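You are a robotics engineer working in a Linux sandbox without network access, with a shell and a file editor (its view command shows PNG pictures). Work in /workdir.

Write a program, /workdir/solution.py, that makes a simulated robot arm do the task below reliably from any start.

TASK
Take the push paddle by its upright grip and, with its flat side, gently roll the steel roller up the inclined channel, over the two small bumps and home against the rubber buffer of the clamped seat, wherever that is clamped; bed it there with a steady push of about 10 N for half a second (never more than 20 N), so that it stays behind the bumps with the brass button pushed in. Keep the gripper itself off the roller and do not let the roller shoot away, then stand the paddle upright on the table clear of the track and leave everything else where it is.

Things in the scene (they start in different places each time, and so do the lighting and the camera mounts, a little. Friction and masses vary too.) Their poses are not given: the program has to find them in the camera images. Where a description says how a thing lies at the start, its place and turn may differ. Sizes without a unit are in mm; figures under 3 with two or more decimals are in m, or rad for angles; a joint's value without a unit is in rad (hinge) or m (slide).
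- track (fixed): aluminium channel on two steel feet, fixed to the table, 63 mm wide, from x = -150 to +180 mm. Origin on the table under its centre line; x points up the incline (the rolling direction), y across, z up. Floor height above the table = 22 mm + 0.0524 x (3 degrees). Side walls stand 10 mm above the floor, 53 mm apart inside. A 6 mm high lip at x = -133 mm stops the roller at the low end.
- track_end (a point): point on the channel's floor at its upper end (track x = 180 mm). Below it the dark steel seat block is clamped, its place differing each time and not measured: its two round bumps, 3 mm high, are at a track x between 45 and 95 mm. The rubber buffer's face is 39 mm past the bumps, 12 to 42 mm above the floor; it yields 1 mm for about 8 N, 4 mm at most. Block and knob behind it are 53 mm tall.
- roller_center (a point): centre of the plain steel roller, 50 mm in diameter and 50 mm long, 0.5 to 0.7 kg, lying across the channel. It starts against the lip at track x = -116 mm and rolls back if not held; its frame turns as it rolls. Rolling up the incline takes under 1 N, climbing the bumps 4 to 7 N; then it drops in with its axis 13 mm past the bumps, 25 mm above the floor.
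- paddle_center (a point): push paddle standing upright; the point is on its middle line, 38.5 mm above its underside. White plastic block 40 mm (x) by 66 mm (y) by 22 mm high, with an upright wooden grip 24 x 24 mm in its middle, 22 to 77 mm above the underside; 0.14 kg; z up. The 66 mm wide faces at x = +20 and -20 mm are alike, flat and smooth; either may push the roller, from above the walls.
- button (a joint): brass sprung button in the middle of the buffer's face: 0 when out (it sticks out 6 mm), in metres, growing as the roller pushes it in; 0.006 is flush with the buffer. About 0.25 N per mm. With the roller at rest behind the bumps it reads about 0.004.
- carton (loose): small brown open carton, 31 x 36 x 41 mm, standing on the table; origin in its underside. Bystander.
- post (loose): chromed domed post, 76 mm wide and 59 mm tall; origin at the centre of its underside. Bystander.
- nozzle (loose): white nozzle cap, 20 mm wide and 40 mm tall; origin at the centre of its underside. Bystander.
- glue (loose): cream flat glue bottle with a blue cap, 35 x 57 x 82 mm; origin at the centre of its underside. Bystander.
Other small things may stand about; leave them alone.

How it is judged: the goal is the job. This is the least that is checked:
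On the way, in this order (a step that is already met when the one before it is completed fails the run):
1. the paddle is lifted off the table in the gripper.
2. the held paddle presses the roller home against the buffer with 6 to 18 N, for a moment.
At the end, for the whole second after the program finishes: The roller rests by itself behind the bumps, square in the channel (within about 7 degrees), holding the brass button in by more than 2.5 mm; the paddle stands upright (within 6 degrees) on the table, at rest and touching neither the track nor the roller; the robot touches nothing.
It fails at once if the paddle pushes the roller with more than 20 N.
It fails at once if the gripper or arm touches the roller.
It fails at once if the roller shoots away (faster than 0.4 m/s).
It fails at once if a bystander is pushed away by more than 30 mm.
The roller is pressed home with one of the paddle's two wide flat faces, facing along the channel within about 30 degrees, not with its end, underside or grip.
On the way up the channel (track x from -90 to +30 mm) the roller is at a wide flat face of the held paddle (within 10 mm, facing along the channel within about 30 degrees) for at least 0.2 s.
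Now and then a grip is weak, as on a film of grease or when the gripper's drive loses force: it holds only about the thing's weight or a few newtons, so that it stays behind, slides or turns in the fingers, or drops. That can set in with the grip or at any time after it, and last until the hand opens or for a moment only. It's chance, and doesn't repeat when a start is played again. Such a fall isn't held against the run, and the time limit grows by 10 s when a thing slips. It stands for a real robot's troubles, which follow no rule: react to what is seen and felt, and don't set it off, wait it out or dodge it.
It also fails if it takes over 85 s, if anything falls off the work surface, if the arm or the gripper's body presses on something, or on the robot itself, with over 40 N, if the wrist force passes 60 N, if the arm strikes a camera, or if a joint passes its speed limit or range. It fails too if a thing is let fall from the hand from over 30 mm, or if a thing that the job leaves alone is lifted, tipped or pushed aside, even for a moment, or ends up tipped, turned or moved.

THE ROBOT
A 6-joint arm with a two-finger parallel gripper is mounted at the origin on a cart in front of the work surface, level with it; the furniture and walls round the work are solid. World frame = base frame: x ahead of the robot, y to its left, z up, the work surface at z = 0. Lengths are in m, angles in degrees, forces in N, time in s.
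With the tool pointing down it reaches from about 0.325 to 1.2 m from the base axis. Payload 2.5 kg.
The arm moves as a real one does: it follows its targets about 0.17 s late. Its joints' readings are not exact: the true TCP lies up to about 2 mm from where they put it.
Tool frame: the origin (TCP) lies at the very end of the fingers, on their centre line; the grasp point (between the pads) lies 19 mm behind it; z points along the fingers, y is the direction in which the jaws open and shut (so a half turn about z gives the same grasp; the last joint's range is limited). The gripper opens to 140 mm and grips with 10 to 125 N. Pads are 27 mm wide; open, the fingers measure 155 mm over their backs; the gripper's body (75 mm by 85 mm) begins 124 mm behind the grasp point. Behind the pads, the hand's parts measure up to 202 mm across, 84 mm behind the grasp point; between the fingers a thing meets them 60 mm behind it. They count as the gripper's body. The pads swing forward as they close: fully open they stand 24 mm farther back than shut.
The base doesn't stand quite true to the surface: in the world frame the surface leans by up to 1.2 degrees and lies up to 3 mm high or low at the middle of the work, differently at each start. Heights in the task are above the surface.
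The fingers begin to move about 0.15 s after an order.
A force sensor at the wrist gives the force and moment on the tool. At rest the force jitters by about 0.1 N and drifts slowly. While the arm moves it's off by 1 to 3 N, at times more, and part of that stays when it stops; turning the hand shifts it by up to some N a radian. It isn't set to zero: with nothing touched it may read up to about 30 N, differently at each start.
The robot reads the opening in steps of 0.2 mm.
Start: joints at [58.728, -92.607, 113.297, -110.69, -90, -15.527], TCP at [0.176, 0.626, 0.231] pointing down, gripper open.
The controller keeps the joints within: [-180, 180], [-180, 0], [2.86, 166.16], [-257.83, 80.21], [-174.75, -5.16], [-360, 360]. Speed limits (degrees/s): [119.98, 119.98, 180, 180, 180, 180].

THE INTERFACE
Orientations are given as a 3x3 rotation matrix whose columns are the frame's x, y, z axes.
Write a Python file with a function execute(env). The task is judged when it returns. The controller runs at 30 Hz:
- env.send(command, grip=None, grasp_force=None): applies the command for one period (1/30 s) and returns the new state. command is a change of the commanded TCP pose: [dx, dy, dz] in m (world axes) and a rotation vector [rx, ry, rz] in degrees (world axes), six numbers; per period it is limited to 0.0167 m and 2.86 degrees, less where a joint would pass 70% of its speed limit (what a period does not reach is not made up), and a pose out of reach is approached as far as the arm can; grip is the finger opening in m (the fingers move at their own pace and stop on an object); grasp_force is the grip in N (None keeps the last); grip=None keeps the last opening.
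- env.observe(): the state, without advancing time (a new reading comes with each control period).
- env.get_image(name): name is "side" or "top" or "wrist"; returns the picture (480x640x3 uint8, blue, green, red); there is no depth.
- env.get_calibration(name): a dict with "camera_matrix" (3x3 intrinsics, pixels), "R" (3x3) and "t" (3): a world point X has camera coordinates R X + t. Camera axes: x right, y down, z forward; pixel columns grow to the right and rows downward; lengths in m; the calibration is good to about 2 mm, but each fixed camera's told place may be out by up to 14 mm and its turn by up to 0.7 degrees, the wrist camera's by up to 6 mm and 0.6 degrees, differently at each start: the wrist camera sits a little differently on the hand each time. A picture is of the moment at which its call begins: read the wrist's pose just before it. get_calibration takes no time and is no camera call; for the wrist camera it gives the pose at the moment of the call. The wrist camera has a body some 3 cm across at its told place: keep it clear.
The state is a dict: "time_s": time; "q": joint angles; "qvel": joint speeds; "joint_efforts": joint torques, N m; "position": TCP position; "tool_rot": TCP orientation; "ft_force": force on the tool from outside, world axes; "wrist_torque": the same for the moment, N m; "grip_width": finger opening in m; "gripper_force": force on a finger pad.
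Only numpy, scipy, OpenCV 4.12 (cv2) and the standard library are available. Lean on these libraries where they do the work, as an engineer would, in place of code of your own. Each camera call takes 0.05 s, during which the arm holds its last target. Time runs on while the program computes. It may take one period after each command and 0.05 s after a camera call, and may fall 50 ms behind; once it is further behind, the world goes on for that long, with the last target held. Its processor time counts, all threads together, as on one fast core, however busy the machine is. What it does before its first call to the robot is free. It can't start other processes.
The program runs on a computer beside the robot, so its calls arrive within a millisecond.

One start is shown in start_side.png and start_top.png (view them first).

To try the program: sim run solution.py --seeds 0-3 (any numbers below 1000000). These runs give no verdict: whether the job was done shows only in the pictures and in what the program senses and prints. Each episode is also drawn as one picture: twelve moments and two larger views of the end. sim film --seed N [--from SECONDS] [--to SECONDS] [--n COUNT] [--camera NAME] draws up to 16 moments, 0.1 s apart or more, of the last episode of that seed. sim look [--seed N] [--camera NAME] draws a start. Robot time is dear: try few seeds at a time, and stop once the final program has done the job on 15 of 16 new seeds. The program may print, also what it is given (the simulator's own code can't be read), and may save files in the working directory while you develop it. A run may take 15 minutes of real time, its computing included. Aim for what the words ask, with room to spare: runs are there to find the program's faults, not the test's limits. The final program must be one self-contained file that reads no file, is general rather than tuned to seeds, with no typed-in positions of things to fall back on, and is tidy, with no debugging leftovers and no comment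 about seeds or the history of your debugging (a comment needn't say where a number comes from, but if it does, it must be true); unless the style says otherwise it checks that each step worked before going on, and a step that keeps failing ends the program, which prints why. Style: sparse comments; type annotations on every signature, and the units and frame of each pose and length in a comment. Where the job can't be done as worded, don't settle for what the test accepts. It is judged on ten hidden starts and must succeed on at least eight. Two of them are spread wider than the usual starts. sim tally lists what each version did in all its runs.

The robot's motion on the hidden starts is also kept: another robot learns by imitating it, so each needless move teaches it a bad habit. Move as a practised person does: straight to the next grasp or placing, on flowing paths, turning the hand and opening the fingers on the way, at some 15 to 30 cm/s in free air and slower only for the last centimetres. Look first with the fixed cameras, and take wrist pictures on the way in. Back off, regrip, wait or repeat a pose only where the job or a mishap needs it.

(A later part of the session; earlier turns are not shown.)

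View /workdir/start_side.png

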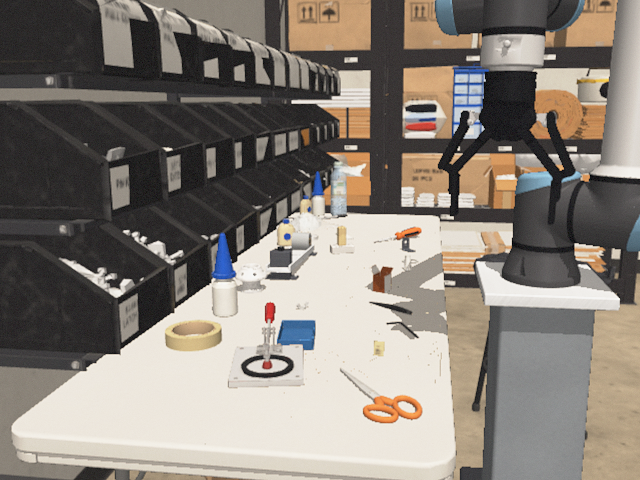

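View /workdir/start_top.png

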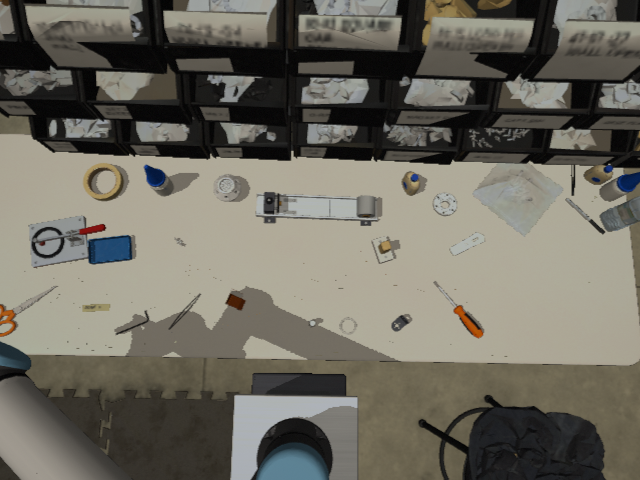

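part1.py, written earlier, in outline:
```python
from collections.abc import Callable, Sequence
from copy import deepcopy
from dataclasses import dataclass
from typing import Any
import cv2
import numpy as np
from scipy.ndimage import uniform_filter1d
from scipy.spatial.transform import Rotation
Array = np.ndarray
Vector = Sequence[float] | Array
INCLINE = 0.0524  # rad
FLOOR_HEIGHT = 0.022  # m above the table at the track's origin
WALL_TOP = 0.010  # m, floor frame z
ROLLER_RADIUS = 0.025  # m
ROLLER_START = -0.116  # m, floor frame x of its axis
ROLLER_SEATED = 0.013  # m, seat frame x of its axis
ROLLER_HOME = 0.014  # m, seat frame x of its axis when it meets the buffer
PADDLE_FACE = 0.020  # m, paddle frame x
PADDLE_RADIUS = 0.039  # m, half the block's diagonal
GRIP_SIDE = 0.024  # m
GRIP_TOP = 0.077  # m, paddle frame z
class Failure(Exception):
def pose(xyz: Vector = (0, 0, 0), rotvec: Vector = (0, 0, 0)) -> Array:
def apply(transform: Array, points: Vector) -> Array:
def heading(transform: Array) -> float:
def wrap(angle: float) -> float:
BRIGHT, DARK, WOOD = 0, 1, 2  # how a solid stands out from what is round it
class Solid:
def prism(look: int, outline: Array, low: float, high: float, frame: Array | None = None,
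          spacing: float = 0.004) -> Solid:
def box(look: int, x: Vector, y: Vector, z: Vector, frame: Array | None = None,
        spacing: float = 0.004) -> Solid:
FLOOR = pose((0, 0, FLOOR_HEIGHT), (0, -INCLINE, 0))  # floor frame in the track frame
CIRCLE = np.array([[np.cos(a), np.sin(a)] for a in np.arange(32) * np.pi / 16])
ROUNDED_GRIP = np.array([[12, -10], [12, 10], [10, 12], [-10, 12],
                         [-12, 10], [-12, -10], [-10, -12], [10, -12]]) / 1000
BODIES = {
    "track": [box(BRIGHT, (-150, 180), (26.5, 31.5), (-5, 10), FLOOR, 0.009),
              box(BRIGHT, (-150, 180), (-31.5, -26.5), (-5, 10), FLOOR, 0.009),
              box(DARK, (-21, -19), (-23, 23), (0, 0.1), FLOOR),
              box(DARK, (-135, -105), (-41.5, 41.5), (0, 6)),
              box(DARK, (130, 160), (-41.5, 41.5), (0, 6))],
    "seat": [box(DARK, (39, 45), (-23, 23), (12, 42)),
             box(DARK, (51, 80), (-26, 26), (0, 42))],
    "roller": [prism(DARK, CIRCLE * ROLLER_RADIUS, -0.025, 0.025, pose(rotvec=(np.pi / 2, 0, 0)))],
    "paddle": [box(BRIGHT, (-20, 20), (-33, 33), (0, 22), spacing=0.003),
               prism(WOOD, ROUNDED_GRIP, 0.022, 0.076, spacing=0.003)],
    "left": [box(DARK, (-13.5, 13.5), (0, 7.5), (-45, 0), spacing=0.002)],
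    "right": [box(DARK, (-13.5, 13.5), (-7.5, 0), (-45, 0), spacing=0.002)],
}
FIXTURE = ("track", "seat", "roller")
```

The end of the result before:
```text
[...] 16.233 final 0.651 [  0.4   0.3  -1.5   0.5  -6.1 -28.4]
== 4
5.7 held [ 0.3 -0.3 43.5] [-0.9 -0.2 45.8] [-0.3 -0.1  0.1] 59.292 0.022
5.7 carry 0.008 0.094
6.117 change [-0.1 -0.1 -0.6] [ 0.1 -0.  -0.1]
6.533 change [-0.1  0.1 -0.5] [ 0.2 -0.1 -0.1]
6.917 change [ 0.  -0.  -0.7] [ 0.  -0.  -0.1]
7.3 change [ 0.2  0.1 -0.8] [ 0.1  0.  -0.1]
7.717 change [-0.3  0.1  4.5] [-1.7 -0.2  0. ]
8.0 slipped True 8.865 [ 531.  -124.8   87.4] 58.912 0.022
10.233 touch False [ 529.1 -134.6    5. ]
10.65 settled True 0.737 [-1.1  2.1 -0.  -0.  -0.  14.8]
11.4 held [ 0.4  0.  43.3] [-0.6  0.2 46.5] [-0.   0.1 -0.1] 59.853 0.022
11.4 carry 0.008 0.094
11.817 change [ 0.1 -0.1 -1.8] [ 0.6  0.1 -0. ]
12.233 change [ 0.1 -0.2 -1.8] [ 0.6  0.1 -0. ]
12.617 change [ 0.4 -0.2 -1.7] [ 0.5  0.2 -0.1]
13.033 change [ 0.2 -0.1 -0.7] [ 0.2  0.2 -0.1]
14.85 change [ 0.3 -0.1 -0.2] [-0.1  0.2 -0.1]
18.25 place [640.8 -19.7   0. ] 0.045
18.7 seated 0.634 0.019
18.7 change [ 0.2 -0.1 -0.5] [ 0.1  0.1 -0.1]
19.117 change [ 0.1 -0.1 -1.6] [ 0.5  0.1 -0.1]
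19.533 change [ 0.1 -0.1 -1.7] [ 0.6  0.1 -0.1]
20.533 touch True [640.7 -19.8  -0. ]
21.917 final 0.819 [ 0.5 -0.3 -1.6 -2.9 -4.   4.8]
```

```bash
cd /workdir; cat > t_hold.py <<'E'
import pickle,cv2,numpy as np,dbg
ims=[]
for r,ts in ((4,(5.65,7.25,7.66,13.0)),(2,(5.2,7.1,7.5,9.6)),(3,(5.45,6.7,9.3,13.1))):
    v,st,L=pickle.load(open('runs/r%d.pkl'%r,'rb'))
    for t in ts:
        x=min(v,key=lambda x:abs(x[1]['time_s']-t));ims.append(cv2.convertScaleAbs(cv2.resize(x[3][170:360,270:400],None,fx=3,fy=3,interpolation=cv2.INTER_CUBIC),alpha=1.4))
cv2.imwrite('a.png',dbg.grid(ims,4))
E
python3 t_hold.py
```

View /workdir/a.png

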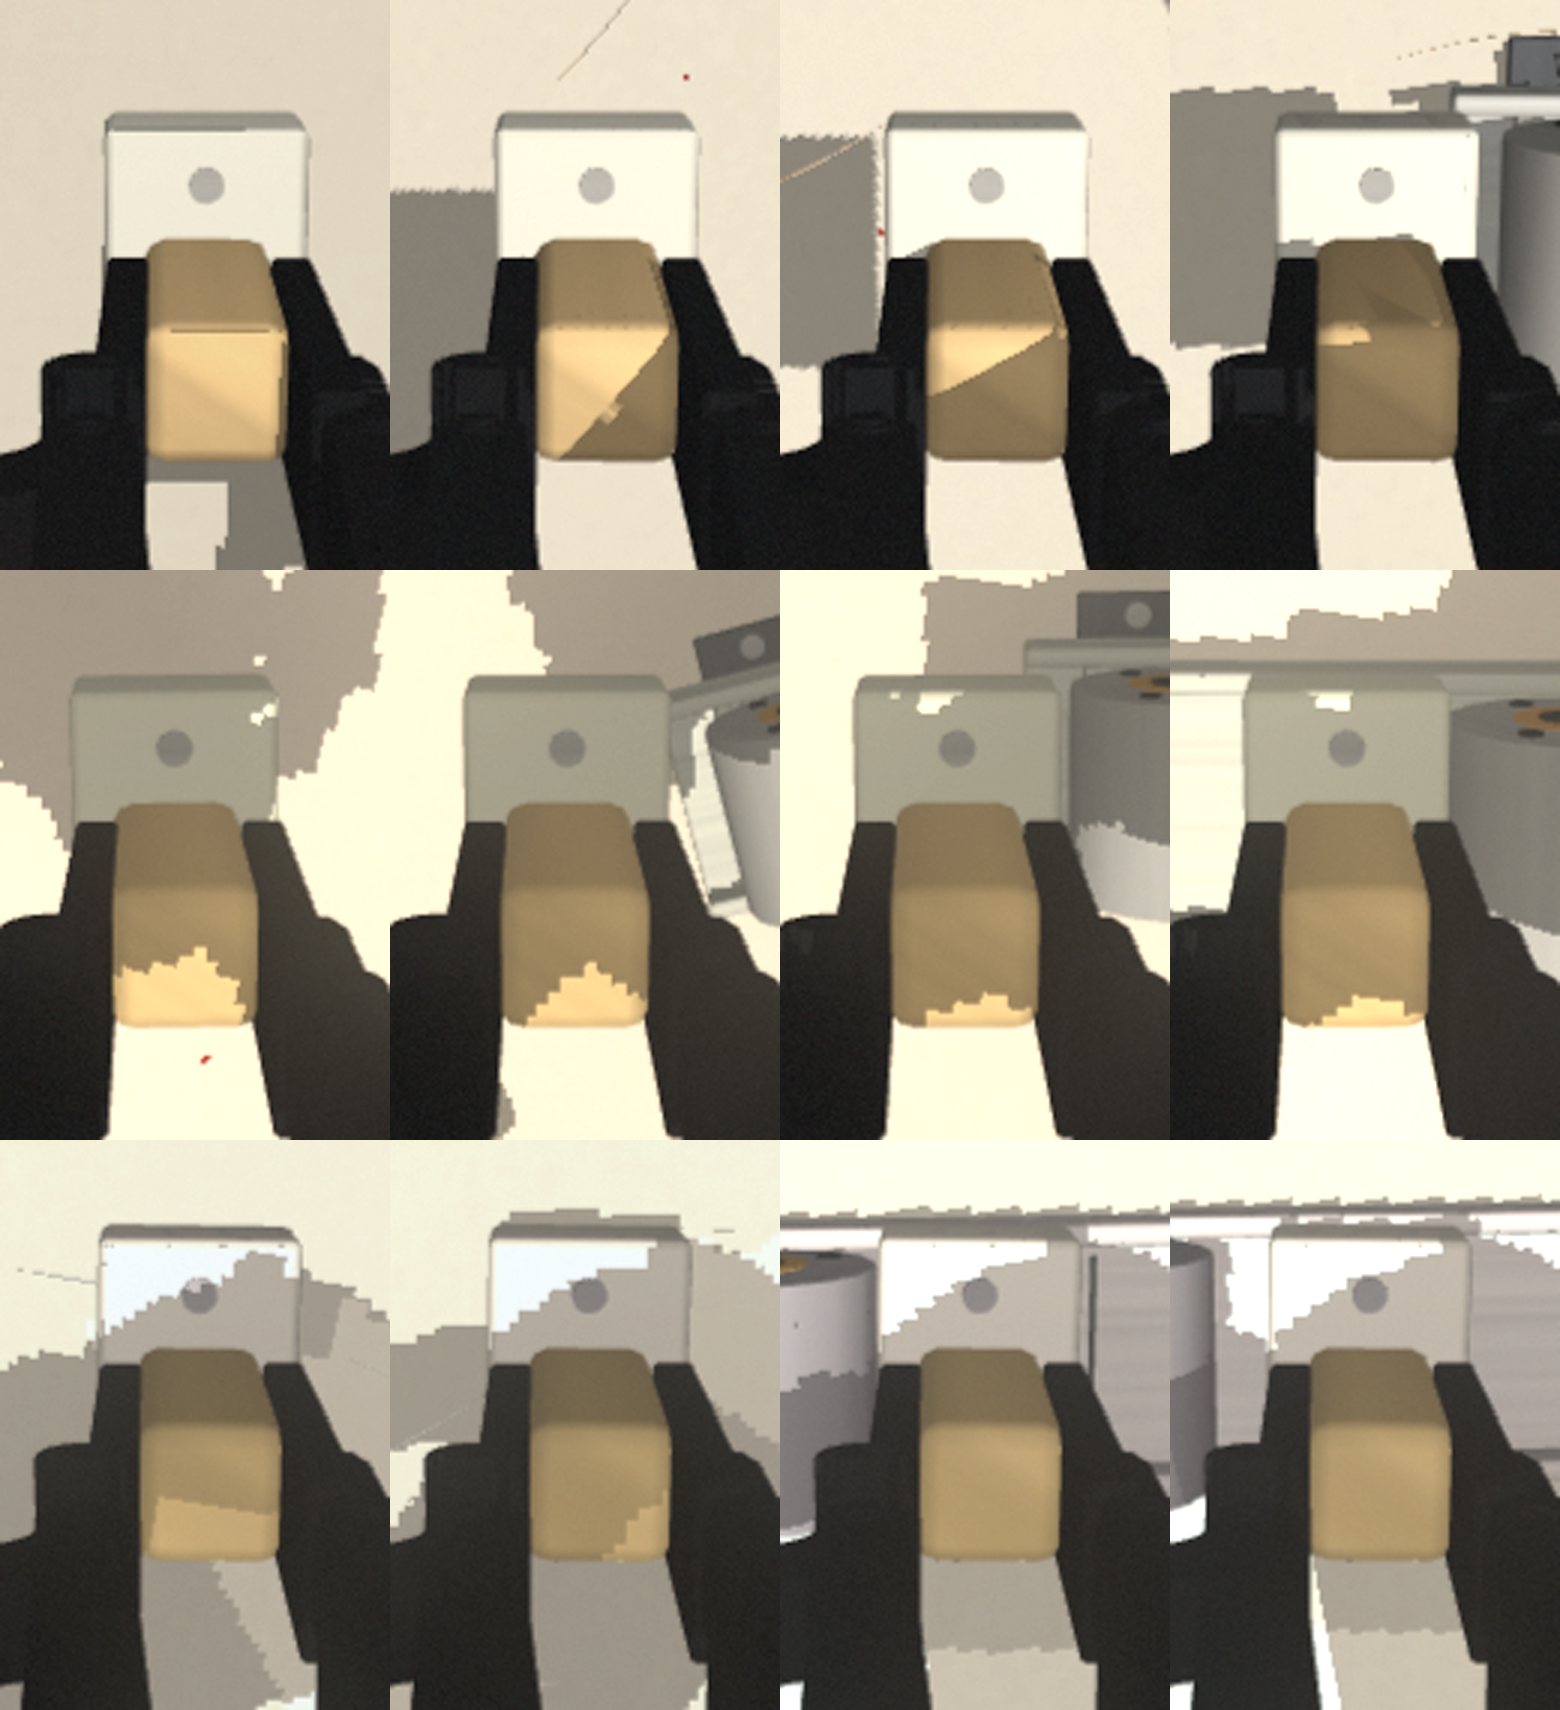

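```bash
cd /workdir; cat > t_dims.py <<'E'
import part1 as S,pickle,cv2,numpy as np,collections
from scipy.optimize import least_squares
np.set_printoptions(suppress=True,linewidth=200,precision=1)
names=S.FIXTURE+('paddle',)+S.FINGERS
res=collections.defaultdict(list)
for r in range(5):
    o,st,L=pickle.load(open('runs/r%d.pkl'%r,'rb'))
    V=[S.View(n,im,c,s) for n,s,c,im in o if s['grip_width']>.05 and s['time_s']<6];sc=S.Scene();S.find_track(sc,V[0]);S.find_paddle(sc,V[0],[np.eye(4)])
    for k,v in enumerate(V[1:]):
        for n in (S.FINGERS,S.FIXTURE,('paddle',))[k>0:]: sc.update(v,n,sc.search_radius(v,n[0]))
    x=sc.state.copy();x0=x.copy();x0[:15]=0;x0[19:21]=-.116,0;sp=np.r_[S.PRIOR_SPREAD[:21],S.STANDING_SPREAD]
    for reach in(5,4,3):
        D=[]
        for v in V[1:]:
            e=sc.edges(v,names,x);off,w=S.nearest_edges(v,e,reach);D.append((v,e,off,w))
        def f(x): return np.concatenate([np.sqrt(w)*(((sc.pixels(v,e,x)-e.pixels)*e.normals).sum(1)-off) for v,e,off,w in D]+[(x-x0)/sp])
        x=least_squares(f,x,loss='soft_l1',f_scale=.7,x_scale=sp,max_nfev=10).x
    print(sc.state*1e3);print(x*1e3,[round(v.opening,3) for v in V[1:]]);print()
    for v in V[1:]:
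        e=sc.edges(v,names,x);off,w=S.nearest_edges(v,e,5);i=0
        for n,P in e.points.items():
            for p in P:
                if w[i]>.4:
                    key=None
                    for j,s in enumerate(S.BODIES[n]):
                        d=np.linalg.norm(s.points-p,axis=1)
                        if d.min()<1e-9:
                            k=d.argmin();nn=s.cap_normals[k]+s.side_normals[k];key=(n,j,tuple(int(q) for q in np.round(nn))) if n!='roller' else (n,)
                    if n in S.FINGERS: key+=(round(v.opening,2),)
                    res[key].append(off[i])
                i+=1
for k in sorted(res):
    if len(res[k])>25: print(k,len(res[k]),np.percentile(res[k],[25,50,75]))
E
python3 t_dims.py
```

```text
[   1.3    4.5   -0.5   -0.5    1.6   -4.7    0.6   -3.    -0.9    3.8    0.2    6.1   -0.8    3.9    4.6  575.6  -36.3 1375.2   72.2 -115.7   -0.2   -3.3    3.1   -0.    -0.     0.    68.9]
[   2.5    5.    -0.7   -0.2   -3.3   -7.9    0.     0.     0.     0.     0.     0.     0.4    8.6    5.4  575.6  -36.1 1376.6   72.5 -115.4   -0.3   -3.     3.5   -0.1   -0.5   -0.1   61.5] [0.14, 0.14, 0.097, 0.056, 0.056, 0.056]

[  -0.1    1.8   -2.1    0.2    2.8   -1.8    5.    -0.5   -1.8    0.8    4.9   -0.3   -2.6    6.    -2.   507.6   67.  1605.6   81.  -115.8   -0.2   11.4   -6.1   -0.     0.    -0.    23.5]
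[   1.3    2.7   -2.7    3.6   -3.5   -3.5    0.    -0.     0.     0.    -0.     0.    -5.4    0.5  -10.7  508.1   65.5 1603.3   81.5 -115.5   -0.7   10.6   -6.5   -0.     0.2   -0.2   16.5] [0.14, 0.097, 0.056, 0.056, 0.056]

[  -3.7    3.3    0.2   -2.3   -0.5   -5.9   -7.4    4.8    4.1   -4.6   -7.3   -0.    -2.4    4.6    4.3  559.1   66.3 1749.3   72.4 -115.6   -0.2    7.3  -19.6   -0.    -0.     0.1    6.2]
[  -3.4    3.2   -0.1   -4.    -1.4   -7.2   -0.    -0.    -0.    -0.     0.     0.    -3.2    2.2    5.7  559.1   66.1 1748.1   72.8 -115.3   -0.5    6.6  -19.4   -1.1   -0.1    3.9    8.2] [0.14, 0.105, 0.056, 0.056, 0.056]

[   0.2   -0.9    3.6    1.     0.2   -5.8   -0.7    5.4    7.3   -4.8   -0.7    8.4   -1.2   -2.7    6.6  546.5  123.9 1404.1   88.4 -115.5   -0.    -8.3  -12.6   -0.     0.     0.   -38.8]
[   1.2   -1.2    4.2   -1.5   -3.4   -8.9   -0.    -0.     0.     0.     0.     0.    -0.5   -1.4   11.   546.9  123.5 1402.6   89.2 -115.2   -0.3   -8.3  -12.8   -0.2    0.     0.5  -59.4] [0.14, 0.105, 0.056, 0.056, 0.056, 0.056]

[   2.     3.9    1.9   -4.2   -0.4   -1.7   -2.    -4.8   -5.4    5.1   -1.5   -0.9   -0.7   12.9   -1.7  560.1   96.1 1403.9   58.1 -115.7    0.1   -9.2   -1.3   -0.    -0.     0.    14. ]
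[   1.4    3.2    1.7  -10.9    1.6   -1.3    0.    -0.    -0.     0.     0.     0.    -1.3   21.3   -5.   560.1   97.7 1404.2   58.8 -115.4    0.    -8.6   -0.9   -0.     0.1   -0.    24.6] [0.14, 0.097, 0.056, 0.056, 0.056, 0.056]

('left', 0, (-1, -1, 0), 0.06) 374 [-1.2 -1.  -0.9]
('left', 0, (-1, -1, 0), 0.1) 66 [-2.5 -2.1 -1.7]
('left', 0, (-1, -1, 0), 0.11) 44 [-1.7 -1.6 -1.5]
('left', 0, (-1, -1, 0), 0.14) 128 [-2.2 -1.9 -1.6]
('left', 0, (0, -1, 1), 0.06) 221 [-0.2 -0.1 -0.1]
('left', 0, (0, -1, 1), 0.1) 39 [-1.  -0.1 -0. ]
('left', 0, (0, -1, 1), 0.11) 26 [-0.2 -0.2 -0.1]
('left', 0, (0, -1, 1), 0.14) 78 [-0.   0.1  0.2]
('left', 0, (1, 0, 1), 0.06) 51 [0.4 0.5 0.7]
('left', 0, (1, 1, 0), 0.06) 374 [-1.  -0.9 -0.8]
('left', 0, (1, 1, 0), 0.1) 66 [-1.2 -0.9 -0.8]
('left', 0, (1, 1, 0), 0.11) 44 [-0.9 -0.9 -0.8]
('left', 0, (1, 1, 0), 0.14) 131 [-0.8 -0.7 -0.5]
('paddle', 0, (-1, 0, 1)) 117 [-1.7 -1.3 -0.9]
('paddle', 0, (0, -1, 1)) 76 [-1.1 -0.4  0.2]
('paddle', 0, (0, 1, 1)) 99 [-0.4 -0.1  0.3]
('paddle', 0, (1, 0, 1)) 179 [-1.2 -0.9 -0.5]
('paddle', 1, (-2, 1, 0)) 90 [-1.1 -0.7 -0.5]
('paddle', 1, (-1, 0, 1)) 40 [-0.8 -0.5 -0.3]
('paddle', 1, (0, -1, 1)) 37 [-1.5 -0.6  0.1]
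('paddle', 1, (0, 1, -1)) 42 [-2.6 -1.5 -1. ]
('paddle', 1, (2, -1, 0)) 36 [-0.3 -0.2  0.1]
('paddle', 1, (2, 1, 0)) 110 [-0.8 -0.6 -0.4]
('right', 0, (-1, 1, 0), 0.06) 374 [-0.9 -0.8 -0.7]
('right', 0, (-1, 1, 0), 0.1) 66 [-3.  -1.6 -1.3]
('right', 0, (-1, 1, 0), 0.11) 44 [-1.9 -1.9 -1.8]
('right', 0, (-1, 1, 0), 0.14) 131 [-2.4 -2.2 -2. ]
('right', 0, (0, 1, 1), 0.06) 221 [-0.2 -0.1  0. ]
('right', 0, (0, 1, 1), 0.1) 39 [-1.4 -0.3 -0.1]
('right', 0, (0, 1, 1), 0.11) 26 [-0.3 -0.2 -0.1]
('right', 0, (0, 1, 1), 0.14) 78 [-0.2 -0.1  0.1]
('right', 0, (1, -1, 0), 0.06) 374 [-0.8 -0.7 -0.6]
('right', 0, (1, -1, 0), 0.1) 66 [-0.8 -0.7 -0.4]
('right', 0, (1, -1, 0), 0.11) 44 [-0.7 -0.7 -0.6]
('right', 0, (1, -1, 0), 0.14) 132 [-0.6 -0.5 -0.4]
('right', 0, (1, 0, 1), 0.06) 51 [0.7 0.7 1.1]
('roller',) 752 [-0.3  0.1  0.5]
('seat', 0, (-1, 0, -1)) 49 [-1.  -0.4  0.2]
('seat', 0, (-1, 0, 1)) 65 [-0.8 -0.6 -0.3]
('seat', 0, (-1, 1, 0)) 49 [-1.1 -0.8 -0.5]
('seat', 0, (1, -1, 0)) 40 [-0.7 -0.7 -0.5]
('seat', 0, (1, 0, -1)) 35 [-0.7 -0.5 -0.1]
('seat', 0, (1, 0, 1)) 28 [-0.4 -0.3 -0.2]
('seat', 1, (-1, 0, -1)) 27 [-2.  -1.9 -1.4]
('seat', 1, (-1, 0, 1)) 54 [-2.4 -1.8 -1.5]
('seat', 1, (-1, 1, 0)) 71 [-2.4 -1.7 -0.8]
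('seat', 1, (0, -1, 1)) 69 [-0.9 -0.7 -0.3]
('seat', 1, (1, -1, 0)) 60 [-1.  -0.8 -0.5]
('seat', 1, (1, 0, -1)) 78 [-1.  -0.8 -0.6]
('seat', 1, (1, 0, 1)) 60 [-0.8 -0.6 -0. ]
('seat', 1, (1, 1, 0)) 28 [-1.7 -1.1 -0.9]
('track', 0, (0, -1, 1)) 449 [-1.5 -1.  -0.4]
('track', 0, (0, 1, 1)) 528 [-1.  -0.5 -0.3]
('track', 1, (0, -1, 1)) 366 [-1.3 -1.1 -0.8]
('track', 1, (0, 1, 1)) 432 [-1.  -0.6 -0.4]
('track', 2, (-1, 0, -1)) 40 [-0.5 -0.4 -0.3]
('track', 2, (-1, 0, 1)) 164 [0.1 0.2 0.4]
('track', 2, (1, 0, -1)) 165 [-0.   0.1  0.3]
('track', 2, (1, 0, 1)) 39 [0.  0.1 0.2]
('track', 3, (-1, 0, -1)) 49 [0.1 0.8 1.8]
('track', 3, (-1, 0, 1)) 31 [-1.  -0.3  0.1]
('track', 3, (0, -1, 1)) 99 [0.8 1.1 1.3]
('track', 3, (0, 1, -1)) 70 [0.5 0.9 1.3]
('track', 3, (0, 1, 1)) 56 [0.8 1.  1.3]
('track', 3, (1, 0, -1)) 91 [-1.3 -0.5  1. ]
('track', 4, (-1, 0, -1)) 58 [-1.8 -0.4  0.2]
('track', 4, (0, -1, 1)) 34 [0.6 1.  1.4]
('track', 4, (0, 1, -1)) 63 [0.4 0.7 1.5]
('track', 4, (0, 1, 1)) 28 [1.  1.1 1.1]
('track', 4, (1, 0, -1)) 49 [-4.9 -1.1  0.3]
```

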